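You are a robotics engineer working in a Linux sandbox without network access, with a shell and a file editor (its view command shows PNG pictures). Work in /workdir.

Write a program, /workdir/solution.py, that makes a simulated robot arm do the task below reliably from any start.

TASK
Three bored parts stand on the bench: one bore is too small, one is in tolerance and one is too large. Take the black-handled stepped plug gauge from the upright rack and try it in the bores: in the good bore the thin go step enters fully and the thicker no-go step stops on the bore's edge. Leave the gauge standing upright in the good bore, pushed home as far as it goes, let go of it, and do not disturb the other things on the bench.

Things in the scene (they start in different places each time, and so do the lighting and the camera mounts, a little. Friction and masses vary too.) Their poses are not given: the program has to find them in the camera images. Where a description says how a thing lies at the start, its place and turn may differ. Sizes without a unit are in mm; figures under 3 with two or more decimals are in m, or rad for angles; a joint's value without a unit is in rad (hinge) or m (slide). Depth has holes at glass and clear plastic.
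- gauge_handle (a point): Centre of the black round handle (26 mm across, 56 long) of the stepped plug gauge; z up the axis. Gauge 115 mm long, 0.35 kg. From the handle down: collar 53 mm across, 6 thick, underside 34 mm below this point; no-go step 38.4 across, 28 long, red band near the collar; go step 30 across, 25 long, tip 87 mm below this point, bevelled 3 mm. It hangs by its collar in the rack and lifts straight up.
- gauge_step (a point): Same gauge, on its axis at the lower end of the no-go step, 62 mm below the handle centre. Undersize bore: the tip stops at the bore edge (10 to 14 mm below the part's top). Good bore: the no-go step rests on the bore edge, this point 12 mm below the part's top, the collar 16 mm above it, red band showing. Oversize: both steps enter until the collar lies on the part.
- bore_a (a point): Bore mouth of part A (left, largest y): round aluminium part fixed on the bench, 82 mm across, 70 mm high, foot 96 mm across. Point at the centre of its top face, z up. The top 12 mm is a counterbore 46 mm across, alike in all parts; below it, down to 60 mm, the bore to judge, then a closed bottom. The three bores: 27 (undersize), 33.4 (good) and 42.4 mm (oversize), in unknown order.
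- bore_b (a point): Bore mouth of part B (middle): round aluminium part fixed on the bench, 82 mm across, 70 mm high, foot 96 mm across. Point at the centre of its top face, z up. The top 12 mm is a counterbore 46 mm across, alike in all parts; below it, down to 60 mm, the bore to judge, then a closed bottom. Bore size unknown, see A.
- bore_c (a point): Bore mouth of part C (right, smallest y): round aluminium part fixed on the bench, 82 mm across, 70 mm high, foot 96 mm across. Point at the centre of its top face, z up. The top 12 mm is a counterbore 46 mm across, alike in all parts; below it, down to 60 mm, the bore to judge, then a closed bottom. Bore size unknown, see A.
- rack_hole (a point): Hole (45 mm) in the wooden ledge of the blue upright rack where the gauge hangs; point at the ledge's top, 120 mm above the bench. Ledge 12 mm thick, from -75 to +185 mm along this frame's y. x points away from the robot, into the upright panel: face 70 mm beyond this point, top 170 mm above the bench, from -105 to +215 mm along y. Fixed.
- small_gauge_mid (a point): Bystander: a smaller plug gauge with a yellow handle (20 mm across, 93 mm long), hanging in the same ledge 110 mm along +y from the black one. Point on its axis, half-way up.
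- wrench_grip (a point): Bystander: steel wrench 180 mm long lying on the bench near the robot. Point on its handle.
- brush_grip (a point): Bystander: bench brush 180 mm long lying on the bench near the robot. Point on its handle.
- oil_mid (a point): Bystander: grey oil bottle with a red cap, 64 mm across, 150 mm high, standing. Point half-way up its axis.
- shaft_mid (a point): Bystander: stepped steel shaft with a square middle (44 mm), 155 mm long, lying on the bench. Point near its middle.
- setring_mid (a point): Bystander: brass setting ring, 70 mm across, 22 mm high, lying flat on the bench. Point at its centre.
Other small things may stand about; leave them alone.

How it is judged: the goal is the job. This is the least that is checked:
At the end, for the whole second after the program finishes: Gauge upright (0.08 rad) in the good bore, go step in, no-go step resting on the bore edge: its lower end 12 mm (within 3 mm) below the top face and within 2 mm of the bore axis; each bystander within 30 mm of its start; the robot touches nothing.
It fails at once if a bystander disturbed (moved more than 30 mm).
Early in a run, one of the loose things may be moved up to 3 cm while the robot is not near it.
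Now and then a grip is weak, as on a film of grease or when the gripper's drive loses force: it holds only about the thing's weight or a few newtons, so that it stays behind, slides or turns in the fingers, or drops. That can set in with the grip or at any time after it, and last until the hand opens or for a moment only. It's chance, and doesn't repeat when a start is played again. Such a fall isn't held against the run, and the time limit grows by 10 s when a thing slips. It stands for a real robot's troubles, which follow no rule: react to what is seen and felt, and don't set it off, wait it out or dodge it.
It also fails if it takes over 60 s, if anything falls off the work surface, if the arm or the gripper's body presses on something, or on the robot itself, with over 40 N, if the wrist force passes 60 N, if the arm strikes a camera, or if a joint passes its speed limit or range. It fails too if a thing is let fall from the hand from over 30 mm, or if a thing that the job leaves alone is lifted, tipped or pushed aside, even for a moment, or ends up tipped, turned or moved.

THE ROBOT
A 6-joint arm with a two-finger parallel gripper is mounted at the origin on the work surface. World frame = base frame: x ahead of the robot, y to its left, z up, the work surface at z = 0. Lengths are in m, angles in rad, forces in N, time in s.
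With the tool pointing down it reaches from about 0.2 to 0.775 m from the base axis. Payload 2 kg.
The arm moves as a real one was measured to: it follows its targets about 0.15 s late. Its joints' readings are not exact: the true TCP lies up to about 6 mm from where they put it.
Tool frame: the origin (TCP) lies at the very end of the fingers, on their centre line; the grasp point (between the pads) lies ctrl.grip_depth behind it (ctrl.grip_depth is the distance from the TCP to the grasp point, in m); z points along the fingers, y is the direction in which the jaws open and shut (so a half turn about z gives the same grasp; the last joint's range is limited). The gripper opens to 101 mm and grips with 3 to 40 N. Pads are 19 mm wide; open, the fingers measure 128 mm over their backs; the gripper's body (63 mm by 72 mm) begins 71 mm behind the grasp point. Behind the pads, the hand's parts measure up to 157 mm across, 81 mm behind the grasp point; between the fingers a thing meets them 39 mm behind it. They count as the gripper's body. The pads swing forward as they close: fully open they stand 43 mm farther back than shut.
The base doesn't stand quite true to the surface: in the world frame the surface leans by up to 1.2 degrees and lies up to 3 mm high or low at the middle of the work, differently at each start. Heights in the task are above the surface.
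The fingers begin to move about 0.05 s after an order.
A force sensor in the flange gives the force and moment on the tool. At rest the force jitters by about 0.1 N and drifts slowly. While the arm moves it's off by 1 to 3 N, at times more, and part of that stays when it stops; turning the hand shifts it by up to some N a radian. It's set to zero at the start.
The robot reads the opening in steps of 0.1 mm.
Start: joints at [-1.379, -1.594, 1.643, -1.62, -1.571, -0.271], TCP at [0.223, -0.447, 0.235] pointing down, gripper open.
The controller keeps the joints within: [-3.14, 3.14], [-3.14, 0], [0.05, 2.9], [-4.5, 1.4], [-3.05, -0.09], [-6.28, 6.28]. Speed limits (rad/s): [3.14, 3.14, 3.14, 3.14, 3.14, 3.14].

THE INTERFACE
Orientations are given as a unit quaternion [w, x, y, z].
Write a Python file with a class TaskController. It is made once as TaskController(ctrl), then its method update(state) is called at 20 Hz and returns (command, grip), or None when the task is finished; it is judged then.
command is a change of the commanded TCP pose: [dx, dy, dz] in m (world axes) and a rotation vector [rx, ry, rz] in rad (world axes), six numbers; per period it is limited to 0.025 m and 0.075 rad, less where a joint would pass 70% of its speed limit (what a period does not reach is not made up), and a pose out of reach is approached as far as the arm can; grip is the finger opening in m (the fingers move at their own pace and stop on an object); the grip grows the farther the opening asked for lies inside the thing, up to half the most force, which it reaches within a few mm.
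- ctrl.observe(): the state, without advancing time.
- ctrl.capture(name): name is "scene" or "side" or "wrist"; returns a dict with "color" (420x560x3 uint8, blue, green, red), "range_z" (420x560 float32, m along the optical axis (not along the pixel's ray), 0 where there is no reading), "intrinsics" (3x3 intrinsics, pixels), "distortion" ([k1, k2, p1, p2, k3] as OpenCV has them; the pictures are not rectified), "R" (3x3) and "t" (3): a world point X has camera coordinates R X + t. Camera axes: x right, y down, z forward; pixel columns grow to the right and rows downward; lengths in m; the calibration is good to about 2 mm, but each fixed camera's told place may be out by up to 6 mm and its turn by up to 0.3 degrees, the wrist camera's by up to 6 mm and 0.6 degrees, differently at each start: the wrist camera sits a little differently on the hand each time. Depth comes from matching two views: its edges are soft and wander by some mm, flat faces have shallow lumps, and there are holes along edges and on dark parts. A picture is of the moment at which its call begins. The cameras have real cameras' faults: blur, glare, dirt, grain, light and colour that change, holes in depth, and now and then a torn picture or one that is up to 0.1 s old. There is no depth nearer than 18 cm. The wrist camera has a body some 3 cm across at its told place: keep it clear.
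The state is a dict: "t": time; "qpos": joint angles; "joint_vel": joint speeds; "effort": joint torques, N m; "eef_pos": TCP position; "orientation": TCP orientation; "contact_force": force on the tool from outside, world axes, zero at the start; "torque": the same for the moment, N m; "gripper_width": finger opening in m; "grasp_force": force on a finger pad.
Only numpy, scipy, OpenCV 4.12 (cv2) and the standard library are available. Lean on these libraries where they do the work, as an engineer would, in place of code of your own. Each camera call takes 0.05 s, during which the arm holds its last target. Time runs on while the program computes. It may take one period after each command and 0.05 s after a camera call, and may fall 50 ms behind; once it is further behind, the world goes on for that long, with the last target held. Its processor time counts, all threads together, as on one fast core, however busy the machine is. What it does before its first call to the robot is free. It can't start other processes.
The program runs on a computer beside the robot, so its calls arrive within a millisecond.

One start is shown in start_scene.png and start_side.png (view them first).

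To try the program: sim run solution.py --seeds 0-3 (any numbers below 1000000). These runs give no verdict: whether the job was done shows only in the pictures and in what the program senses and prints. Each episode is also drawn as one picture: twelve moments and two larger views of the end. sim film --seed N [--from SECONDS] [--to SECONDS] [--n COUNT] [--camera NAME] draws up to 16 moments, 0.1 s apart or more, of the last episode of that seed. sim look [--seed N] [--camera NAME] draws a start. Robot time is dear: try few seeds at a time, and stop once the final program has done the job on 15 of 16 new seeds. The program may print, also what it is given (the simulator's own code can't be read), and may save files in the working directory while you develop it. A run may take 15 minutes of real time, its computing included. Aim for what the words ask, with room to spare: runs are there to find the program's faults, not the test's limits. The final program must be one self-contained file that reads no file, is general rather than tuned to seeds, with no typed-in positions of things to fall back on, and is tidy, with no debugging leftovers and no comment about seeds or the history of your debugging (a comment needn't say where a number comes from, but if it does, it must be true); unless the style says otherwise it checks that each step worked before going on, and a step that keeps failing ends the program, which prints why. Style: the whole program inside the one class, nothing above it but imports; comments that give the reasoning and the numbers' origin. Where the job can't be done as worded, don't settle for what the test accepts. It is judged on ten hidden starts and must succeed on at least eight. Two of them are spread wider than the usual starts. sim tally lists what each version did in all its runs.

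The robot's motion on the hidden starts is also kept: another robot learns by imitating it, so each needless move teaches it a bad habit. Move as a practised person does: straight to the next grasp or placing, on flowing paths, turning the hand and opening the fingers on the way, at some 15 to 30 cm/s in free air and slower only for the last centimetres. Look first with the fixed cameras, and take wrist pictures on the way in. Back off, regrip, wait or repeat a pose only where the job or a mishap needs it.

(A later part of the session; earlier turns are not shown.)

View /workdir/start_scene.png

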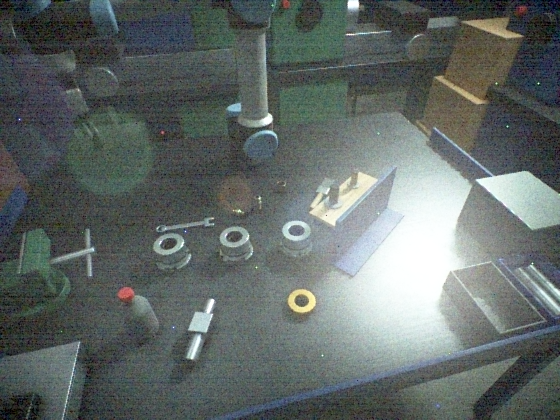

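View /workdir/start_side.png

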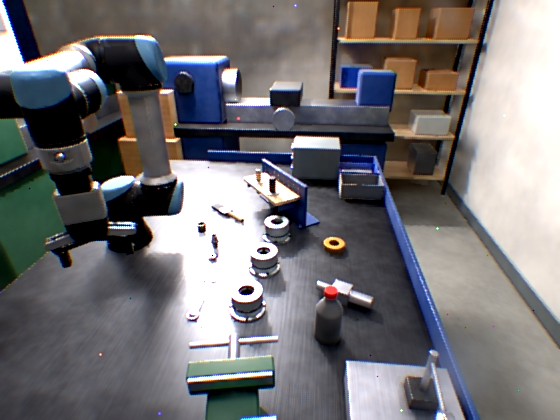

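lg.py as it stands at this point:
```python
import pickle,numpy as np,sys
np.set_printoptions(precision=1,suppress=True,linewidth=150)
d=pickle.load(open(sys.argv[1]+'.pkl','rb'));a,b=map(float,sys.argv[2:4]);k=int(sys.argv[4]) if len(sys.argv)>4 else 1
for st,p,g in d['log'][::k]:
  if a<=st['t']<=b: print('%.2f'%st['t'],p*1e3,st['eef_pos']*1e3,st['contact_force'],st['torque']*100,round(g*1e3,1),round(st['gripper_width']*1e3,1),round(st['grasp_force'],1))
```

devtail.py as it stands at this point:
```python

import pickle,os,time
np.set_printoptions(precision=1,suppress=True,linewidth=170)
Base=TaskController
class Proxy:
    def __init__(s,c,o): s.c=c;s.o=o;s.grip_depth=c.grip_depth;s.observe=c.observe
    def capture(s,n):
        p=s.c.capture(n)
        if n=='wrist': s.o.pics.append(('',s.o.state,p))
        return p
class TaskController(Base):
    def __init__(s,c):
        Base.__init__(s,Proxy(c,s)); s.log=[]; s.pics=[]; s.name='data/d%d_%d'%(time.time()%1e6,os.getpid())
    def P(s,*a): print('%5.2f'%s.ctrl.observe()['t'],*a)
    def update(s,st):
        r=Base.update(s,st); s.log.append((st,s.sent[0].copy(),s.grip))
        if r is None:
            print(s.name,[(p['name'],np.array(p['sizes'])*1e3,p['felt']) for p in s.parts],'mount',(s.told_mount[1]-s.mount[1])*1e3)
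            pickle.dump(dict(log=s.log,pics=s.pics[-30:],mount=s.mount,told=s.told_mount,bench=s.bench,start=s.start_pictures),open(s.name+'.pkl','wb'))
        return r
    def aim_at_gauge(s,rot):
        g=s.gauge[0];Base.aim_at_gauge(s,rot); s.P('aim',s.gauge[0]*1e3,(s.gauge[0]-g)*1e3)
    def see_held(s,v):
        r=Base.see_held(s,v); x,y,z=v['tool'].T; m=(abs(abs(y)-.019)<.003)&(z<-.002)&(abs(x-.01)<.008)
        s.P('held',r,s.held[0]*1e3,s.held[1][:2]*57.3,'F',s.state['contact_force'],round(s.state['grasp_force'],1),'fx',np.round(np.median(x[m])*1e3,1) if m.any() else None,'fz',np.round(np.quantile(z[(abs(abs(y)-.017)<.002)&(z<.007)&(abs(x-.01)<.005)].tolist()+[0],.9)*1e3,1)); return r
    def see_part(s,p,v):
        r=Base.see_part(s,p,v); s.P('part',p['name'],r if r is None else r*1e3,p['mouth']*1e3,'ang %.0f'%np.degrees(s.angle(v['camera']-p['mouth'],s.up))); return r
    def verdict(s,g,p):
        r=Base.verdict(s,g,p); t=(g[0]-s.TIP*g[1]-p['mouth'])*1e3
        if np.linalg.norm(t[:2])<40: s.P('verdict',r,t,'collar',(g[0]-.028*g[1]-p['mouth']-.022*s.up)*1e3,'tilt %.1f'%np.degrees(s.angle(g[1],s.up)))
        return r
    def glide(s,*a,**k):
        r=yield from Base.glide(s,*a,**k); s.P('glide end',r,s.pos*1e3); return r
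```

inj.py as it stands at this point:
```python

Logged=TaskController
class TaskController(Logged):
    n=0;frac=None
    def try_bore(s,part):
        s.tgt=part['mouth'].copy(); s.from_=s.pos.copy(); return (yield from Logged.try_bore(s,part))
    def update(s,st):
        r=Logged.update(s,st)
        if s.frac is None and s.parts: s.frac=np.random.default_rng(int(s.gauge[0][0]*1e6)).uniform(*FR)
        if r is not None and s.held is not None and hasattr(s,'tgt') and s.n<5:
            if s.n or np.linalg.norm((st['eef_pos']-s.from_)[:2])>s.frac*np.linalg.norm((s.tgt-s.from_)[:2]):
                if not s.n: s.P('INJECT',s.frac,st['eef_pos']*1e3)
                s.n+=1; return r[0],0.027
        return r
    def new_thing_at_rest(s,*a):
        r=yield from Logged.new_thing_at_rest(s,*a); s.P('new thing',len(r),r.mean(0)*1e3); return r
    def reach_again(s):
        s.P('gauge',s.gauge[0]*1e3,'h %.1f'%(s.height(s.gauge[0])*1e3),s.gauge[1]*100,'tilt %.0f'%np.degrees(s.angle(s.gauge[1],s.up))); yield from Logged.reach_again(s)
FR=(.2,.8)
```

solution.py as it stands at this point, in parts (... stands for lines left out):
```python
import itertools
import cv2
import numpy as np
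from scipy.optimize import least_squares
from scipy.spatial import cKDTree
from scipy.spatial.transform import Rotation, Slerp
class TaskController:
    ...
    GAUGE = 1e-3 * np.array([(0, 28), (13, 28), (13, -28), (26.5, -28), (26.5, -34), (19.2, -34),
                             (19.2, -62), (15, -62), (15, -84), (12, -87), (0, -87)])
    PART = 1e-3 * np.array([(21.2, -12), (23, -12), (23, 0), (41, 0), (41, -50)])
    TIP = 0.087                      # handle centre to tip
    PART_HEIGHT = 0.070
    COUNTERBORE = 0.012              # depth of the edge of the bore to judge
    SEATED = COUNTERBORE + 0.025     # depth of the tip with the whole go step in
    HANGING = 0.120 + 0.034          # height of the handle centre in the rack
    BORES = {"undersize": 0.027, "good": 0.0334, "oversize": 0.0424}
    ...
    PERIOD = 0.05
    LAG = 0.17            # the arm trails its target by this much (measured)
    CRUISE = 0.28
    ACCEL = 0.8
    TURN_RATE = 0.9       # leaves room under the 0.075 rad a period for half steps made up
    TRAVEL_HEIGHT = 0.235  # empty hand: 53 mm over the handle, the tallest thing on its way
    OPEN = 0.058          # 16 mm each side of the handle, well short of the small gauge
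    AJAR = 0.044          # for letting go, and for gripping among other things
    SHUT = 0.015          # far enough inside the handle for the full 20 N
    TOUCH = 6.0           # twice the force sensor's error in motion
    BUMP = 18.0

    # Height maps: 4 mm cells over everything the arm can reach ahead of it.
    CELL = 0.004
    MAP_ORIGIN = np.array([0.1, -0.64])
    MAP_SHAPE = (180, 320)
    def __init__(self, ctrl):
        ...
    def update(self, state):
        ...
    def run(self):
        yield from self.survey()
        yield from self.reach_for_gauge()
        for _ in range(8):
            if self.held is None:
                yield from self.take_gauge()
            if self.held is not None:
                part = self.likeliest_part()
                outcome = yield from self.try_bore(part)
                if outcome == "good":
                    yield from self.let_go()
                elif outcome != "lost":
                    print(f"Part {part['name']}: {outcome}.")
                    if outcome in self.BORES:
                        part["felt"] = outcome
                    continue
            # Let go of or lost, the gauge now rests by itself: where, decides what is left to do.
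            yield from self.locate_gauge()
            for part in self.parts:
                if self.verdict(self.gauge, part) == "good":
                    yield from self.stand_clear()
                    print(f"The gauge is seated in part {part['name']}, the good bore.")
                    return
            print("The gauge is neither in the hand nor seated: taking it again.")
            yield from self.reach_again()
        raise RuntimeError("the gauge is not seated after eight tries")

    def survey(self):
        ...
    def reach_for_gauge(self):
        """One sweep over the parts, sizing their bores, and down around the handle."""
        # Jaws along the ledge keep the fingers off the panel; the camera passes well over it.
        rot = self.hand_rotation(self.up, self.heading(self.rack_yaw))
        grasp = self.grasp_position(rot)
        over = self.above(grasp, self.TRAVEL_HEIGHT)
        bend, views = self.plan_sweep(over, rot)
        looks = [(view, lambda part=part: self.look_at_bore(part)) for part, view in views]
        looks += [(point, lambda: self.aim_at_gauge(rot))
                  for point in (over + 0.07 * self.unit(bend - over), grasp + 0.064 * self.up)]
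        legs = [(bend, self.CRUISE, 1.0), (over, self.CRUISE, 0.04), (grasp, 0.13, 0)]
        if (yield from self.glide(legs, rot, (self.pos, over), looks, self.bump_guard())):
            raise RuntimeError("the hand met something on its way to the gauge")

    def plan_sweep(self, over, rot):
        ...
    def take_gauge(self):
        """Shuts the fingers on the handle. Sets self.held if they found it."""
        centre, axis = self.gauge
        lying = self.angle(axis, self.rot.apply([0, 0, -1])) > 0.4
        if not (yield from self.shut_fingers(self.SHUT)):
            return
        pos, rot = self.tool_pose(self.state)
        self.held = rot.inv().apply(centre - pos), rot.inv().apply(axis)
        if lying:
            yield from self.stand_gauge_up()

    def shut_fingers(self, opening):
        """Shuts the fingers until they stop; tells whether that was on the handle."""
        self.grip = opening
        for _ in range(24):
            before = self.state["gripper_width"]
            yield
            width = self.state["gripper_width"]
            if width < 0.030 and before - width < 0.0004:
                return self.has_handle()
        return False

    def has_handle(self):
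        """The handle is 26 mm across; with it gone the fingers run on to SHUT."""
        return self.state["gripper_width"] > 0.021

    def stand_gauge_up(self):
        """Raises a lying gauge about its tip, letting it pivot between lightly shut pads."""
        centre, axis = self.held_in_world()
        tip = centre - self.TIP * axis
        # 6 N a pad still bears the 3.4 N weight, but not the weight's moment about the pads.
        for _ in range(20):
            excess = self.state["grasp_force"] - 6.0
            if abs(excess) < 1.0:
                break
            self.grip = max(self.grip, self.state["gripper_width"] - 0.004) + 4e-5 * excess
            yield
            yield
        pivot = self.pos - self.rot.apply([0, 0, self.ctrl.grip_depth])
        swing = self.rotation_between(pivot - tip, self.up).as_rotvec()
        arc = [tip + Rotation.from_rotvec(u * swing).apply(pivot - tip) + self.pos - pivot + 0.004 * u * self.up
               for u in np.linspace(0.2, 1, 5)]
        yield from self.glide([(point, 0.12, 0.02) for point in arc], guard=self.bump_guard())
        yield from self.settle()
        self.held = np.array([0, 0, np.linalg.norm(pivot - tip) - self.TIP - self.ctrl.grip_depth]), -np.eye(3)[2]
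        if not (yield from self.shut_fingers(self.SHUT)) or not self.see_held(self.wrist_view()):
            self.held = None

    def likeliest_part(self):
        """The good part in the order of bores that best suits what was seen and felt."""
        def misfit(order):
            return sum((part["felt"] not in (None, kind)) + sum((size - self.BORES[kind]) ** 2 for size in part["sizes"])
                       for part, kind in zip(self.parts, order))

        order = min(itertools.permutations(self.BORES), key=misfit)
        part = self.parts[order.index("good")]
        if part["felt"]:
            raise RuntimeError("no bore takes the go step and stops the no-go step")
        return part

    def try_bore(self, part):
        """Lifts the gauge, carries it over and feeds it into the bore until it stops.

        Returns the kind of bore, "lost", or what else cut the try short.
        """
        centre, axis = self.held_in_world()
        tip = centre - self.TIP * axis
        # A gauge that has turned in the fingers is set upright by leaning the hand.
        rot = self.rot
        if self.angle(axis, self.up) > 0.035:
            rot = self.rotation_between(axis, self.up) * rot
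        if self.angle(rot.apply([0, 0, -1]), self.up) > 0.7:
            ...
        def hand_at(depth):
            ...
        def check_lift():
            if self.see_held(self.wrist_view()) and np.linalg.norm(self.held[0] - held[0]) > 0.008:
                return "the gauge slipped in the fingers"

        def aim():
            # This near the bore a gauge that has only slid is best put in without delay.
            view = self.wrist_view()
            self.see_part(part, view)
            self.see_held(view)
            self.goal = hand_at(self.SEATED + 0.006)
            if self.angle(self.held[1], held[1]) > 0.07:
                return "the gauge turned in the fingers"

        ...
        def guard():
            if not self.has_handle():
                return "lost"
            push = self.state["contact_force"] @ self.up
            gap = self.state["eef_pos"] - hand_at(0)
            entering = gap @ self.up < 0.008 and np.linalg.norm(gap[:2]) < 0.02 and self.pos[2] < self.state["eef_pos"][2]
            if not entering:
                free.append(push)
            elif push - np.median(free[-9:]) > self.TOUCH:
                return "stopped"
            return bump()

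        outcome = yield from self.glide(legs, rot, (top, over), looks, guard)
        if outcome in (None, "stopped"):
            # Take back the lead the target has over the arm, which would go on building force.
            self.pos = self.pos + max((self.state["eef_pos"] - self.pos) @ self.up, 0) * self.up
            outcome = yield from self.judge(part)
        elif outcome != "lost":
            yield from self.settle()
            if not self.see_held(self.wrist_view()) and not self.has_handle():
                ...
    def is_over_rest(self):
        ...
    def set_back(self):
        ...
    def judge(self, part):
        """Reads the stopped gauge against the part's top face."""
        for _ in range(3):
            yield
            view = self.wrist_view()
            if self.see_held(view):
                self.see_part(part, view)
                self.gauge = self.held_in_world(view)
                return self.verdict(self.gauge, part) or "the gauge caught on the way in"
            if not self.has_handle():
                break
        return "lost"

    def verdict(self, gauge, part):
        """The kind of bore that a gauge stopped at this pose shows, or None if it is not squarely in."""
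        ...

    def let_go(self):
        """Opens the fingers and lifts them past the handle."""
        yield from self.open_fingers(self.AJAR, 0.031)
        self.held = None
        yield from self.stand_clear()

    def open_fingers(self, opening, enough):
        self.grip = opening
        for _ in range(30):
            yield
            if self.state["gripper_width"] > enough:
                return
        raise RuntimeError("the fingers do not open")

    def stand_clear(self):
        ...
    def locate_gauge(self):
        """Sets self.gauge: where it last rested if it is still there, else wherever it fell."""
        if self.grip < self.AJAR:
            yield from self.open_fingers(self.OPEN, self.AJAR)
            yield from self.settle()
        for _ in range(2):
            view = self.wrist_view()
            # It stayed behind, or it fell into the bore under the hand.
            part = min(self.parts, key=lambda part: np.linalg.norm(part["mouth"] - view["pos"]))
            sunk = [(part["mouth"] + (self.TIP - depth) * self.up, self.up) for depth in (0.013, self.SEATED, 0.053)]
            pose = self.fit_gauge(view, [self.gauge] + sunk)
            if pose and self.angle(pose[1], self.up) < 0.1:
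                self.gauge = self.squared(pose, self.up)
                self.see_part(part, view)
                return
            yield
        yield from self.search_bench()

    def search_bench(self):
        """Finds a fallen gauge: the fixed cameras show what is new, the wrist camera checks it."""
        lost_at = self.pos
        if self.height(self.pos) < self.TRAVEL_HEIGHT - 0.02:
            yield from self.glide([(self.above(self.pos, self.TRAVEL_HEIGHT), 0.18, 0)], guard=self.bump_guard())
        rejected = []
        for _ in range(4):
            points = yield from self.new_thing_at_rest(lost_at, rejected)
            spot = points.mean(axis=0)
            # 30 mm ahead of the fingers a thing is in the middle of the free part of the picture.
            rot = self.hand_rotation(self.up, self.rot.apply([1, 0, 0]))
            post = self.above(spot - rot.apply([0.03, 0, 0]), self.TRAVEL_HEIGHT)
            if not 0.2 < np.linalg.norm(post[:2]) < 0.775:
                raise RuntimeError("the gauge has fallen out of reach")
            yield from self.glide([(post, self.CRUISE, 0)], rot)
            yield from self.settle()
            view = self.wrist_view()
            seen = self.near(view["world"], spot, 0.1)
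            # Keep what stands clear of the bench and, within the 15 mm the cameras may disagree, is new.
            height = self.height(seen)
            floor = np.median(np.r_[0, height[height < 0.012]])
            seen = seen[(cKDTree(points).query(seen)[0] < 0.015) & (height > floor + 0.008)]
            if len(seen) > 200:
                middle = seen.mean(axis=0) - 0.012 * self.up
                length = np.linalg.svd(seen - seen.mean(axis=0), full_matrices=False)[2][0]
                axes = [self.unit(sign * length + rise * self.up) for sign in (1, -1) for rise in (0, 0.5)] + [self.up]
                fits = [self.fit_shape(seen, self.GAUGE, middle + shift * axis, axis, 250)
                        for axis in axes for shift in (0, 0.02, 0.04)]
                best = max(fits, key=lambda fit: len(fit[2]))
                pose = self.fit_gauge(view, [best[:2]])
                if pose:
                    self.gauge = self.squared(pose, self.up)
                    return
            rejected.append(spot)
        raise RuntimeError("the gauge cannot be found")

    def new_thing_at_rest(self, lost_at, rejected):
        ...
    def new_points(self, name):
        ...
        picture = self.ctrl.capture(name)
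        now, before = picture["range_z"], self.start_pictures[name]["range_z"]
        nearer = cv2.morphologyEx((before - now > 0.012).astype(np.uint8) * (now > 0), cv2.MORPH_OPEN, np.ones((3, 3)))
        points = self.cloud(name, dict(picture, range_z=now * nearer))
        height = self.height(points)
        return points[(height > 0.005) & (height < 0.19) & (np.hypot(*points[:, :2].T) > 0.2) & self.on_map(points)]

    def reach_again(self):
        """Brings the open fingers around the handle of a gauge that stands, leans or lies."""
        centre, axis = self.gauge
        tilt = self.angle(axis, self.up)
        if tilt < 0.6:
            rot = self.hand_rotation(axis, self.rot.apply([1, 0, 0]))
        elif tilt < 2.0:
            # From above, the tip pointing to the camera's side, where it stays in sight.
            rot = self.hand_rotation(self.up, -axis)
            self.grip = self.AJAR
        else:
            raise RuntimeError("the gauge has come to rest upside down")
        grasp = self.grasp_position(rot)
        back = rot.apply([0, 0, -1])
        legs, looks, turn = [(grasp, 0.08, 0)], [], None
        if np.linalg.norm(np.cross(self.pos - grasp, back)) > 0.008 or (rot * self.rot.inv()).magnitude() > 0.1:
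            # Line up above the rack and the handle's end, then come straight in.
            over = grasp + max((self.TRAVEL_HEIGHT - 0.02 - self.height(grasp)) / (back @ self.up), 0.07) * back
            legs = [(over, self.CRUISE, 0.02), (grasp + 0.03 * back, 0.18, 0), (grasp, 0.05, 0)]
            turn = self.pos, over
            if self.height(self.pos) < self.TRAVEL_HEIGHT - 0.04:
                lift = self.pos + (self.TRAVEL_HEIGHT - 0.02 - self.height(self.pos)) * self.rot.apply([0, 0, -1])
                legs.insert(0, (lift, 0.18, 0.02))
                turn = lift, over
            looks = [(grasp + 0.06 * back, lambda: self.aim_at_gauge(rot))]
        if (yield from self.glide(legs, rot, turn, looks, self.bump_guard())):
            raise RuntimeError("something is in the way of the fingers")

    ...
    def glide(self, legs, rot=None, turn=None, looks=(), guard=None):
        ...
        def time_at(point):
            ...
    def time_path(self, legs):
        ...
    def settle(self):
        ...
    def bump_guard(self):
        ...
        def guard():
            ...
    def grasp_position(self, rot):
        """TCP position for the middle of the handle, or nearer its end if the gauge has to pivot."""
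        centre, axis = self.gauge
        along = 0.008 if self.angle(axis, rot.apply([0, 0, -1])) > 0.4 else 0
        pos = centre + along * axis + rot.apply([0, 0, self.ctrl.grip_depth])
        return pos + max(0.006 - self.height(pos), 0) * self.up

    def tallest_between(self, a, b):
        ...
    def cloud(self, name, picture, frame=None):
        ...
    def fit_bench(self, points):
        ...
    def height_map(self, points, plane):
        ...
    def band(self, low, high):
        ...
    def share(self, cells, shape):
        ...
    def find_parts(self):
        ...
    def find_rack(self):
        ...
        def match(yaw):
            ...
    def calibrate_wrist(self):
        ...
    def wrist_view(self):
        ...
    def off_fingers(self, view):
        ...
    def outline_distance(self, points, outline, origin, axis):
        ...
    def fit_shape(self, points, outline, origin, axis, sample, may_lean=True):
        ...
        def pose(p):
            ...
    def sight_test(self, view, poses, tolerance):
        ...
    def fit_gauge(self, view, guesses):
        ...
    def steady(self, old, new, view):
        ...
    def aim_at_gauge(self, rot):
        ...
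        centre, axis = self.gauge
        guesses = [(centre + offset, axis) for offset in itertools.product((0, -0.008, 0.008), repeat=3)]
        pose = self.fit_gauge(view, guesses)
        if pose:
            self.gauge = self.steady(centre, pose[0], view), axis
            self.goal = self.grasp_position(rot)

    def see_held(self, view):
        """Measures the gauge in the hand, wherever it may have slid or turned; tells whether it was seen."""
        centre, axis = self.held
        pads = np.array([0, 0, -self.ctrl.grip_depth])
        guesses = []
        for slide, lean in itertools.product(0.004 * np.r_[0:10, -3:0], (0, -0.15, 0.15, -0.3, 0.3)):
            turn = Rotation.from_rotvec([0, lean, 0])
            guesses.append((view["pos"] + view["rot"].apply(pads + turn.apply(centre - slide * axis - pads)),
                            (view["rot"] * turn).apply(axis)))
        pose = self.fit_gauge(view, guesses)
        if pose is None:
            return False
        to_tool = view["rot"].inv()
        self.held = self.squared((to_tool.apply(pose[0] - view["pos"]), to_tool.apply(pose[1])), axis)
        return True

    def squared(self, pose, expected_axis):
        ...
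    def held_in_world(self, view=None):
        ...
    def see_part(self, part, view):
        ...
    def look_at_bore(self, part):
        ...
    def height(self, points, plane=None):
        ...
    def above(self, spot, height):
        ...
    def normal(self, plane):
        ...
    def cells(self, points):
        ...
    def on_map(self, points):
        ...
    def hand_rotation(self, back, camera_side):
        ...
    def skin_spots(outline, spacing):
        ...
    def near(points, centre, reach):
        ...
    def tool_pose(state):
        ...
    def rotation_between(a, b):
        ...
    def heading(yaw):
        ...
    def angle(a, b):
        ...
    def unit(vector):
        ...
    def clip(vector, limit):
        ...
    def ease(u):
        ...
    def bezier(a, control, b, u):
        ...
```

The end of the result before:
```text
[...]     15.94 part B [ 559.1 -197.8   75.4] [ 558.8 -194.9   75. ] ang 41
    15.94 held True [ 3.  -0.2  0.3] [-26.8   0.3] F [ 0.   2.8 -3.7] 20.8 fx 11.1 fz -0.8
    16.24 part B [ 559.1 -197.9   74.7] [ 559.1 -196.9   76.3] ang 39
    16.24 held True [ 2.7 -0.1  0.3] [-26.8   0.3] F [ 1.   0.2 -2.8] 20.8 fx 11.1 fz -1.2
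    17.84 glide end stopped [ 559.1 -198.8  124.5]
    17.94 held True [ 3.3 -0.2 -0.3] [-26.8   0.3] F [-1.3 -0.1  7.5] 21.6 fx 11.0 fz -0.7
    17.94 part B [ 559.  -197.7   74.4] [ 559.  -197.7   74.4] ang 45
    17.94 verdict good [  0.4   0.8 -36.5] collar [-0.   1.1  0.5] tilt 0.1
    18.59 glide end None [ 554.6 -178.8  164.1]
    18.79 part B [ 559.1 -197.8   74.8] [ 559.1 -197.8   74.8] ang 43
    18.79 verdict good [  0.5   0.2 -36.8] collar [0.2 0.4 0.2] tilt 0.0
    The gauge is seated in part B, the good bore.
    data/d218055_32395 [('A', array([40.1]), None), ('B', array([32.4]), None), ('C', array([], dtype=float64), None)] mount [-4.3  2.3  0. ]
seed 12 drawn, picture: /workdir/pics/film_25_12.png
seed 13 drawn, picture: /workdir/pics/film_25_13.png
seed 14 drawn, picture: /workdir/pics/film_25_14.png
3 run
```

```bash
cd /workdir; python3 lg.py data/d218055_32396 10.5 13.4 2; sim film --seed 13 --from 6.6 --to 18 --n 16 --camera side
```

View /workdir/pics/film_25_13.png

```text
10.57 [483.5 -91.   21.6] [483.5 -91.   26.6] [ 3.6 -2.   0.6] [-2.  -1.7 14.3] 15.0 44.0 0.0
10.67 [483.5 -91.   21.6] [483.4 -91.   23.2] [ 4.1 -2.4 -0.3] [-0.2 -4.4 13.6] 15.0 39.0 0.0
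10.77 [483.5 -91.   21.6] [483.4 -90.9  22. ] [ 4.9 -2.   0.3] [-29.4 -40.6  12.4] 15.0 26.2 1.1
10.87 [483.5 -91.   21.6] [483.5 -90.9  21.8] [ 3.1 -1.1  2.3] [32.9 16.7 15.8] 21.5 24.9 20.9
10.97 [483.5 -91.   21.6] [483.5 -90.9  21.7] [ 3.5 -0.9  2.4] [33.2 23.  14.3] 22.1 24.9 20.9
11.07 [483.5 -91.   21.6] [483.5 -90.9  21.7] [ 3.3 -1.   2.5] [31.8 25.8 17. ] 22.7 24.9 21.0
11.17 [483.5 -91.   21.6] [483.5 -90.9  21.7] [ 3.3 -1.   2.6] [32.4 26.3 17.1] 23.3 24.9 21.0
11.27 [483.5 -91.   21.6] [483.5 -90.9  21.7] [ 3.3 -1.2  2.7] [32.6 26.8 15.2] 23.9 24.9 21.0
11.37 [483.5 -91.   21.6] [483.5 -91.   21.7] [ 4.  -1.6  1.3] [ 1.7  6.  15.8] 24.5 24.9 20.8
11.47 [483.5 -91.   21.6] [483.5 -91.   21.7] [ 3.9 -1.7  1. ] [-0.5 -2.6 13.2] 24.9 25.0 17.4
11.57 [483.5 -91.   21.6] [483.5 -91.   21.6] [ 3.7 -1.6  0.1] [ 0.9 -8.  11.1] 25.1 25.2 11.9
11.67 [483.5 -91.   21.6] [483.5 -91.   21.7] [ 4.2 -1.7  0.2] [ 3.  -9.6 12.8] 25.3 25.5 9.1
11.77 [483.5 -91.   21.6] [483.5 -91.   21.6] [ 4.2 -1.8  0.1] [  5.6 -13.1  12.5] 25.3 25.5 7.6
11.87 [483.6 -90.6  22.5] [483.5 -90.9  21.6] [ 4.2 -1.5  0.3] [  6.8 -13.1  14.2] 25.3 25.6 6.9
11.97 [485.1 -88.2  30. ] [483.5 -90.8  21.8] [ 4.4 -2.  -0.9] [  8.7 -16.2  12.1] 25.3 25.6 6.8
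12.07 [487.4 -84.1  41. ] [483.7 -89.9  24.4] [ 3.5 -2.7 -3.4] [-9.5 -3.2 11. ] 25.3 25.6 6.7
12.17 [490.1 -79.2  51.6] [485.2 -87.3  31.7] [ 4.2 -1.9 -2.4] [-5.7  0.6 12.2] 25.3 25.6 6.8
12.27 [493.5 -73.1  61.4] [487.6 -83.4  41.6] [ 3.7 -2.9 -2.8] [-7.3 -2.  12.9] 25.3 25.6 6.9
12.37 [497.4 -66.   70.2] [490.4 -78.5  51.8] [ 3.7 -2.  -2.5] [-8.2 -1.4 11.7] 25.3 25.6 7.1
12.47 [501.7 -57.9  78. ] [493.8 -72.4  61.4] [ 3.7 -1.9 -2.5] [-10.9   0.3  12.9] 25.3 25.6 7.3
12.57 [506.5 -49.1  84.6] [497.7 -65.2  70.1] [ 3.7 -2.5 -4. ] [-13.4   1.9  12.4] 25.3 25.6 7.5
12.67 [511.6 -39.6  89.9] [502.1 -57.2  77.7] [ 3.3 -2.7 -3. ] [-15.4   4.1  11.9] 25.3 25.6 7.6
12.77 [516.9 -29.6  93.6] [506.8 -48.4  84.2] [ 3.6 -2.2 -3.3] [-9.6  1.  12.8] 25.3 25.6 7.6
12.87 [522.4 -19.2  96.3] [511.9 -38.9  89.4] [ 4.8 -2.2 -1.8] [-10.8  -0.3  14.2] 25.3 25.6 7.6
12.97 [526.7 -11.2  97.8] [517.2 -28.9  93.1] [ 3.6 -1.3 -2.5] [-8.1 -0.  12.8] 25.3 25.6 7.6
13.07 [527.5  -9.7  98.1] [522.3 -19.3  95.7] [ 4.2 -2.5 -2.4] [ 2.8 -5.1 12.9] 25.3 25.6 7.6
13.17 [527.5  -9.7  98.1] [525.6 -12.9  97.2] [ 3.6 -2.1 -2.9] [ 3.6 -7.1 13. ] 25.3 25.6 7.6
13.27 [527.5  -9.7  98.1] [526.8 -10.5  97.7] [ 3.3 -2.5 -2.4] [-4.1 -1.8 13.2] 15.0 25.6 7.6
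picture: /workdir/pics/part_1_13.png
```

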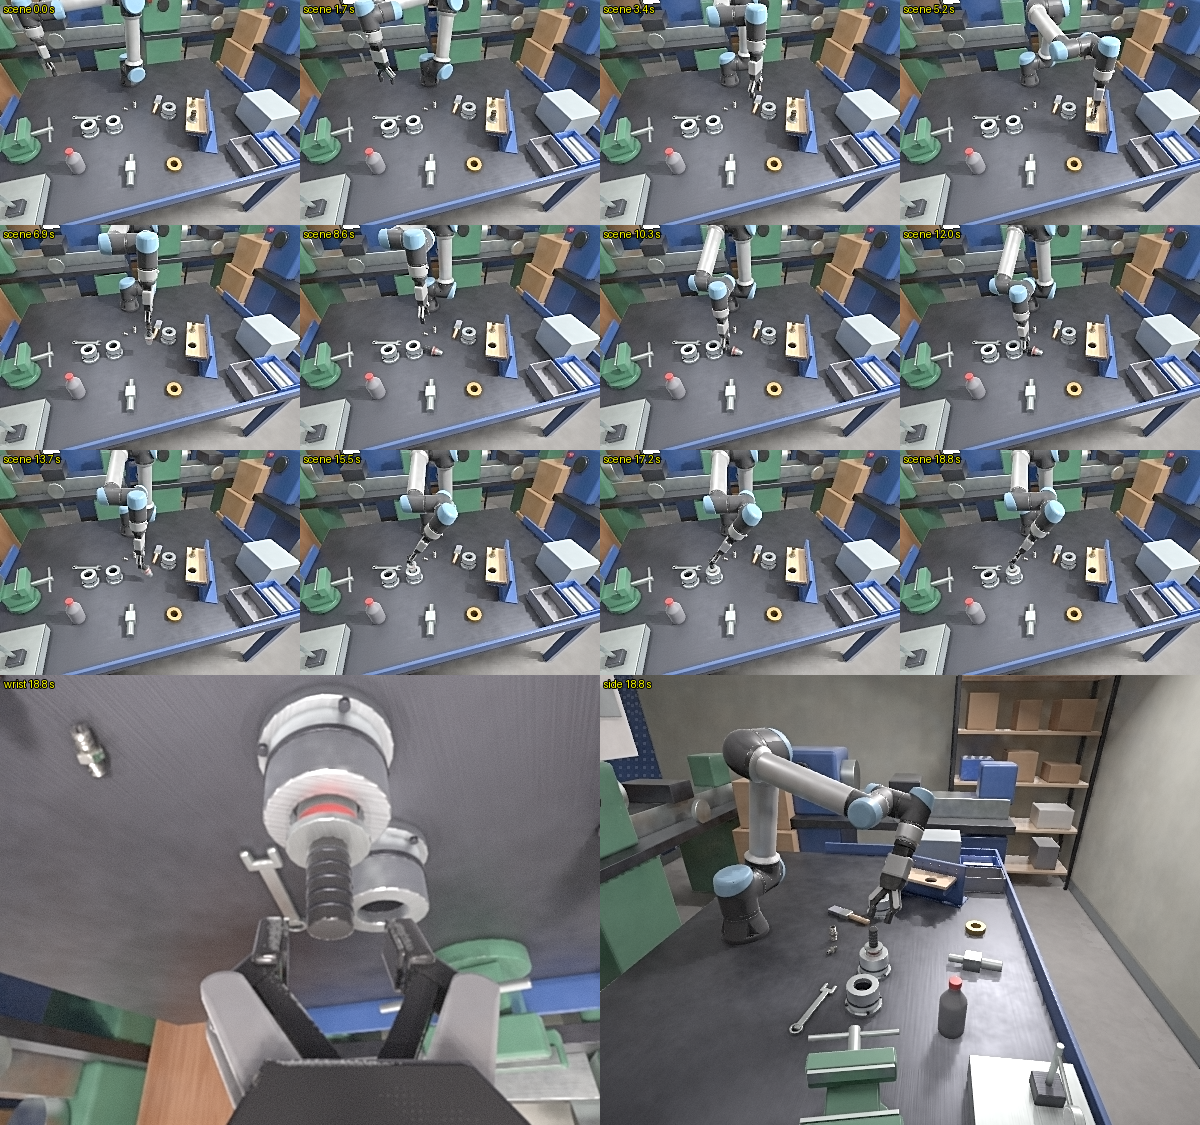

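```bash
cd /workdir; python3 - <<'E'
s=open('solution.py').read()
def between(a,b,new):
    global s
    i=s.index(a);j=s.index(b,i);s=s[:i]+new+s[j:]
def rep(a,b):
    global s
    assert a in s,a
    s=s.replace(a,b)
between("    def stand_gauge_up(","    def likeliest_part",'''    def stand_gauge_up(self):
        """Raises a lying gauge on the edge of its tip, letting it pivot between lightly shut pads."""
        # 5 N a pad still bears the 3.4 N weight, but not the weight's moment about the pads.
        self.grip = self.state["gripper_width"] + 0.0004
        for _ in range(12):
            yield
            yield
            excess = self.state["grasp_force"] - 5.0
            if abs(excess) < 0.8:
                break
            self.grip += 6e-5 * excess
        centre, axis = self.held_in_world()
        reach = self.rot.apply([0, 0, self.ctrl.grip_depth])
        pivot = self.pos - reach
        length = (pivot - centre) @ axis + self.TIP
        # The tip's flat end, 12 mm in radius, touches down level with the gauge's lowest point.
        lowest = (centre + self.rotation_between(np.eye(3)[2], axis).apply(self.skin[0])) @ self.up
        rise = pivot @ self.up - lowest.min()
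        backward = self.unit(axis - (axis @ self.up) * self.up)
        radius = np.hypot(length, 0.012)
        edge = pivot - rise * self.up - np.sqrt(max(radius ** 2 - rise ** 2, 0)) * backward
        swing = self.rotation_between(pivot - edge, length * self.up - 0.012 * backward).as_rotvec()
        rot = self.hand_rotation(self.up, -backward)
        # A hand that was rolled to miss something straightens on the way up.
        roll = (self.rot * rot.inv()).as_rotvec()
        arc = []
        for u in np.linspace(0, 1, 9)[1:]:
            rolled = Rotation.from_rotvec((1 - self.ease(u)) * roll)
            spoke = Rotation.from_rotvec(u * swing).apply(pivot - edge)
            aside = np.cross(backward, self.up)
            arc.append(edge + spoke + aside * (aside @ rolled.apply(spoke)) * u
                       + (rolled * rot).apply([0, 0, self.ctrl.grip_depth]))
        yield from self.glide([(point, 0.12, 0.02) for point in arc], rot, guard=self.bump_guard())
        yield from self.settle()
        self.held = np.array([0, 0, length - self.TIP - self.ctrl.grip_depth]), -np.eye(3)[2]
        if (yield from self.shut_fingers()) and self.see_held(self.wrist_view(), self.held[1]):
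            self.gauge = self.held_in_world()
        else:
            self.held = None

''')
rep("self.shut_fingers(self.SHUT)","self.shut_fingers()")
rep("def shut_fingers(self, opening):","def shut_fingers(self):")
rep('''        self.grip = opening
        for _ in range(24):
''','''        self.grip = self.SHUT
        yield     # the fingers start a period late
        for _ in range(24):
''')
rep('''        lying = self.angle(axis, self.rot.apply([0, 0, -1])) > 0.4
''','')
rep("        if lying:\n","        if self.is_lying():\n")
rep('''    def has_handle(''','''    def is_lying(self):
        """Whether the gauge leans too far for the hand to come along its axis."""
        return self.angle(self.gauge[1], self.up) > 0.6

    def has_handle(''')
rep('''along = 0.008 if self.angle(axis, rot.apply([0, 0, -1])) > 0.4 else 0''','''along = 0.008 if self.is_lying() else 0''')
rep("def see_held(self, view):","def see_held(self, view, gripped_axis):")
rep("to_tool.apply(pose[1])), axis)","to_tool.apply(pose[1])), gripped_axis)")
rep("if self.see_held(self.wrist_view()) and np","if self.see_held(self.wrist_view(), held[1]) and np")
rep("            self.see_held(view)\n","            self.see_held(view, held[1])\n")
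rep("if not self.see_held(self.wrist_view()) and not","if not self.see_held(self.wrist_view(), held[1]) and not")
rep("if self.see_held(view):","if self.see_held(view, self.held[1]):")
rep('''                return "lost"
            push =''','''                return "lost"
            # A sound grip reads 18 N or more. A fading one is renewed while the gauge can still be put back.
            if self.state["grasp_force"] < 12 and self.is_over_rest() and not near:
                return "the grip is weak"
            push =''')
rep("0, 0)\n" if False else "            yield from self.locate_gauge()\n","            view = yield from self.locate_gauge()\n")
rep("yield from self.reach_again()","yield from self.reach_again(view)")
rep('''else wherever it fell."""''','''else wherever it fell.

        Returns the wrist view that showed it.
        """''')
rep('''                self.see_part(part, view)
                return
            yield
        yield from self.search_bench()''','''                self.see_part(part, view)
                return view
            yield
        return (yield from self.search_bench())''')
rep('''                    self.gauge = self.squared(pose, self.up)
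                    return
''','''                    self.gauge = self.squared(pose, self.up)
                    return view
''')
rep("post = self.above(spot - rot.apply([0.03, 0, 0]), self.TRAVEL_HEIGHT)","post = self.above(spot - rot.apply([0.03, 0, 0]), max(self.TRAVEL_HEIGHT, self.height(points).max() + 0.07))")
between("    def reach_again(","        grasp = self.grasp_position(rot)\n        back",'''    def clear_grasp(self, view):
        """The hand's rotation for a new grip: turned about the gauge's axis as little as the things around allow."""
        centre, axis = self.gauge
        if self.angle(axis, self.up) > 2.0:
            raise RuntimeError("the gauge has come to rest upside down")
        if self.is_lying():
            # From above, the tip pointing to the camera's side, where it stays in sight.
            plain, turns = self.hand_rotation(self.up, -axis), np.arange(-0.6, 0.61, 0.15)
        else:
            plain, turns = self.hand_rotation(axis, self.rot.apply([1, 0, 0])), np.arange(-1.5, 1.51, 0.3)
        others = self.near(self.off_fingers(view), centre, 0.16)[::3]
        others = others[self.outline_distance(others, self.GAUGE, centre, axis) > 0.008]

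        def cost(turn):
            rot = Rotation.from_rotvec(turn * axis) * plain
            x, y, z = rot.inv().apply(others - self.grasp_position(rot)).T
            # The space that the fingers, their links and the body sweep coming in, with 3 mm to spare.
            out = abs(y) - self.NARROW / 2
            swept = ((z < 0.003) & (abs(x) < 0.013) & (abs(out - 0.007) < 0.010)
                     | (z < -0.027) & (abs(x) < 0.021) & (out < 0.034)
                     | (z < -0.083) & (abs(x) < 0.039) & (abs(y) < 0.06))
            return swept.sum() + 25 * abs(turn)

        return Rotation.from_rotvec(min(turns, key=cost) * axis) * plain

    def reach_again(self, view):
        """Brings the open fingers around the handle of a gauge that stands, leans or lies."""
        rot = self.clear_grasp(view)
        self.grip = self.NARROW
''')
rep('''    AJAR = 0.044          # for letting go, and for gripping among other things
''','''    NARROW = 0.040        # 7 mm each side: for letting go, and for gripping what was seen from close by
''')
rep("self.open_fingers(self.AJAR, 0.031)","self.open_fingers(0.031)")
rep('''        if self.grip < self.AJAR:
            yield from self.open_fingers(self.OPEN, self.AJAR)
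''','''        if self.grip < self.NARROW:
            yield from self.open_fingers(self.NARROW - 0.002)
''')
rep('''    def open_fingers(self, opening, enough):
        self.grip = opening
''','''    def open_fingers(self, enough):
        self.grip = self.NARROW
''')
open('solution.py','w').write(s)
s=open('devtail.py').read()
rep("def see_held(s,v):\n        r=Base.see_held(s,v)","def see_held(s,v,a):\n        r=Base.see_held(s,v,a)")
open('devtail.py','w').write(s)
s=open('inj.py').read()
rep("def reach_again(s):","def clear_grasp(s,v):\n        r=Logged.clear_grasp(s,v); s.P('grasp lean %.0f'%np.degrees(s.angle(r.apply([0,0,-1]),s.up))); return r\n    def reach_again(s,v):")
rep("Logged.reach_again(s)","Logged.reach_again(s,v)");rep("FR=(.2,.8)","FR=(.03,.99)");rep("int(s.gauge[0][0]*1e6)","int(s.gauge[0][2]*1e8)")
open('inj.py','w').write(s)
E
cat solution.py devtail.py inj.py > dev.py; sim run dev.py --seeds 15-19 | grep -vE ' (part|aim) '
```

```text
seed 15: ran (11.77 s, 0.42 s of it while the program computed)
  peaks (forces smoothed over 0.04 s; joint_speed as a share of its limit): {'wrist_N': 60.01, 'joint_speed': 0.66}
  printed:
     3.98 glide end None [496.8 242.7 142.3]
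     4.83 held True [  0.1  -0.2 -14.8] [0. 0.] F [-2.6 -0.6 -4.1] 18.3 fx 10.6 fz 4.6
     5.88 INJECT 0.3926354130976796 [536.8  37.5 222.4]
     6.28 glide end lost [ 565.6 -112.3  220.3]
     7.38 new thing 748 [ 565.2 -102.    26.7]
     7.78 glide end None [ 540.3 -118.8  229. ]
    The gauge is neither in the hand nor seated: taking it again.
     8.12 gauge [ 568.2 -132.3   31. ] h 37.2 [ 16.  -96.2  22.1] tilt 76
     8.12 grasp lean 33
    11.28 glide end the hand or the gauge bumped into something [ 553.  -135.7   38.3]
    Stopped: something is in the way of the fingers.
    data/d218221_5821 [('A', array([27.]), None), ('B', array([41.]), None), ('C', array([], dtype=float64), None)] mount [ 1.3 -4.  -1.7]
seed 16: ran (7.47 s, 0.27 s of it while the program computed)
  peaks (forces smoothed over 0.04 s; joint_speed as a share of its limit): {'wrist_N': 4.94, 'joint_speed': 0.22}
  printed:
     4.02 glide end None [496.4 172.6 141.8]
     4.87 held True [  0.2  -0.1 -15.8] [0. 0.] F [ 2.9  3.3 -4.4] 18.4 fx 10.3 fz 3.8
     5.42 held True [ -0.   -0.1 -16. ] [0. 0.] F [ 1.5  3.7 -4.1] 18.4 fx 10.3 fz 3.0
     5.47 INJECT 0.5293680276501006 [526.9  92.5 225.8]
     5.87 glide end lost [537.4  52.7 163.4]
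     6.17 verdict good [  0.9  -0.2 -37. ] collar [ 1.   0.1 -0. ] tilt 0.0
    data/d218221_5818 [('A', array([34.]), None), ('B', array([39.2]), None), ('C', array([26.6]), None)] mount [-3.4 -0.8 -2.6]
seed 17: ran (19.08 s, 0.43 s of it while the program computed)
  peaks (forces smoothed over 0.04 s; joint_speed as a share of its limit): {'wrist_N': 6.74, 'joint_speed': 0.25}
  printed:
     4.37 glide end None [546.6 230.  147. ]
     5.22 held True [  0.4   0.2 -14.6] [0. 0.] F [-1.  -2.5 -3.7] 18.2 fx 10.5 fz 4.2
     6.32 INJECT 0.4955184165031632 [509.6  15.6 233. ]
     6.72 glide end lost [ 483.1 -134.5  232.3]
     8.57 new thing 733 [463.6 -58.2  32.1]
     9.17 glide end None [443.5 -80.5 234.1]
    The gauge is neither in the hand nor seated: taking it again.
     9.53 gauge [439.9 -81.9  36.3] h 37.2 [-66.3 -71.6  21.8] tilt 77
     9.53 grasp lean 0
    11.38 glide end None [435.3 -87.4  23. ]
    13.43 glide end None [503.5 -14.5  83.6]
    13.78 held True [ 2.4 -0.1 -4.2] [-23.9   0. ] F [-1.3 -2.2 -3.1] 20.4 fx 10.4 fz 1.9
    14.23 held True [ 2.3  0.  -4.1] [-23.9   0. ] F [-1.2 -2.2 -3.9] 20.4 fx 10.1 fz 4.1
    15.03 held True [ 2.6 -0.  -4.2] [-23.9   0. ] F [-1.4 -2.5 -2. ] 20.3 fx 10.4 fz 0.7
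    15.28 held True [ 2.7 -0.3 -4.2] [-23.9   0. ] F [-1.6 -2.4 -1. ] 20.3 fx 9.7 fz 1.9
    16.83 glide end stopped [ 470.1 -194.5  115.7]
    16.93 held True [ 2.5 -0.2 -4.4] [-23.9   0. ] F [-2.  -0.7  8.9] 21.3 fx 9.6 fz 1.3
    16.93 verdict good [ -0.   1. -37.] collar [-0.2  0.4  0. ] tilt 0.0
    17.58 glide end None [ 483.2 -180.7  160.3]
    17.78 verdict good [  0.2   1.6 -37. ] collar [-0.   1.1 -0. ] tilt 0.0
    data/d218221_5822 [('A', array([27.4]), None), ('B', array([33.4]), None), ('C', array([], dtype=float64), None)] mount [ 2.4 -1.1 -1.4]
seed 18: stopped at 15.04 s: the force at the wrist passed 60 N (15.04 s, 0.44 s of it while the program computed)
  peaks (forces smoothed over 0.04 s; joint_speed as a share of its limit): {'wrist_N': 67.7, 'joint_speed': 0.25}
  printed:
     4.12 glide end None [614.2 222.3 145.2]
     4.97 held True [ -0.   -0.1 -15.6] [0. 0.] F [ 1.8 -3.1 -3.7] 18.3 fx 10.6 fz 1.9
     5.37 INJECT 0.15618865012466432 [595.2 192.9 226.3]
     5.72 held False [ -0.   -0.1 -15.6] [0. 0.] F [ 1.8 -3.1  0.2] 0.0 fx 10.4 fz 0.5
     5.77 glide end lost [523.7  78.  220.2]
    10.07 new thing 411 [545.9 179.7  34.9]
    10.77 glide end None [520.5 163.9 237.6]
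    The gauge is neither in the hand nor seated: taking it again.
    11.14 gauge [523.2 174.3  38.8] h 36.1 [-93.1 -29.4  21.5] tilt 76
    11.14 grasp lean 0
    13.14 glide end None [517.1 172.   25.5]
    14.99 glide end the hand or the gauge bumped into something [581.4 192.4  83. ]
seed 19: ran (22.28 s, 0.43 s of it while the program computed)
  peaks (forces smoothed over 0.04 s; joint_speed as a share of its limit): {'wrist_N': 14.51, 'joint_speed': 0.36}
  printed:
     4.72 glide end None [507.5 316.3 145.1]
     5.42 glide end the grip is weak [507.1 316.  178.8]
     5.72 held True [-0.3 -0.2 17.5] [0. 0.] F [-1.2 -1.3 -1.5] 10.7 fx 11.1 fz -1.6
    The gauge is neither in the hand nor seated: taking it again.
     5.97 gauge [507.7 316.4 160. ] h 152.5 [ -1.   -1.1 100. ] tilt 0
     5.97 grasp lean 0
     6.52 glide end None [507.8 316.5 145. ]
     7.22 held True [ -0.1  -0.1 -14.4] [0. 0.] F [-1.5 -0.3 -4.6] 18.3 fx 11.0 fz 1.6
     7.92 INJECT 0.5577954434458567 [496.3 207.4 227.5]
     8.02 held True [ -0.    0.2 -14.1] [0. 0.] F [-0.8 -0.3 -4.6] 18.3 fx 10.9 fz 0.4
     8.37 glide end lost [487.7 125.2 177.1]
     9.42 glide end None [487.7 125.2 240.2]
    10.27 new thing 734 [553.4  23.5  35.7]
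    11.12 glide end None [538.4  -2.4 239.4]
    The gauge is neither in the hand nor seated: taking it again.
    11.48 gauge [522.5  20.4  36.1] h 31.7 [-96.9 -12.2  21.7] tilt 77
    11.48 grasp lean 17
    14.68 glide end None [516.2  16.4  23.2]
    16.73 glide end None [615.   32.4  83.1]
    17.08 held True [ 2.8  0.1 -4.5] [-24.8   0.2] F [-1.1 -0.  -2.8] 20.4 fx 11.0 fz -2.9
    17.53 held True [ 1.7 -0.2 -3.5] [-21.1  -0.2] F [-0.8 -0.  -5.2] 20.3 fx 11.1 fz -1.0
    18.33 held True [ 1.7 -0.1 -3.4] [-21.2  -0.1] F [-0.9 -0.  -3.9] 20.3 fx 11.0 fz -1.9
    18.63 held True [ 1.7 -0.2 -3.5] [-21.5  -0.2] F [-0.2  0.1 -3. ] 20.3 fx 11.1 fz -2.1
    20.03 glide end stopped [491.  126.7 119. ]
    20.13 held True [ 1.8 -0.2 -3.6] [-21.5  -0.2] F [-3.8 -0.3 16. ] 21.8 fx 10.9 fz -3.3
    20.13 verdict good [  0.4  -0.1 -36.1] collar [3.7 0.4 0.8] tilt 3.7
    20.78 glide end None [510.4 128.9 162.8]
    20.98 verdict good [ -0.6   0.6 -37. ] collar [-1.   0.2 -0. ] tilt 0.0
    data/d218240_8654 [('A', array([33.8]), None), ('B', array([27.9]), None), ('C', array([], dtype=float64), None)] mount [-3.9 -2.5  0.9]
seed 15 drawn, picture: /workdir/pics/film_30_15.png
seed 16 drawn, picture: /workdir/pics/film_30_16.png
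seed 17 drawn, picture: /workdir/pics/film_30_17.png
seed 18 drawn, picture: /workdir/pics/film_30_18.png
seed 19 drawn, picture: /workdir/pics/film_30_19.png
5 run
```

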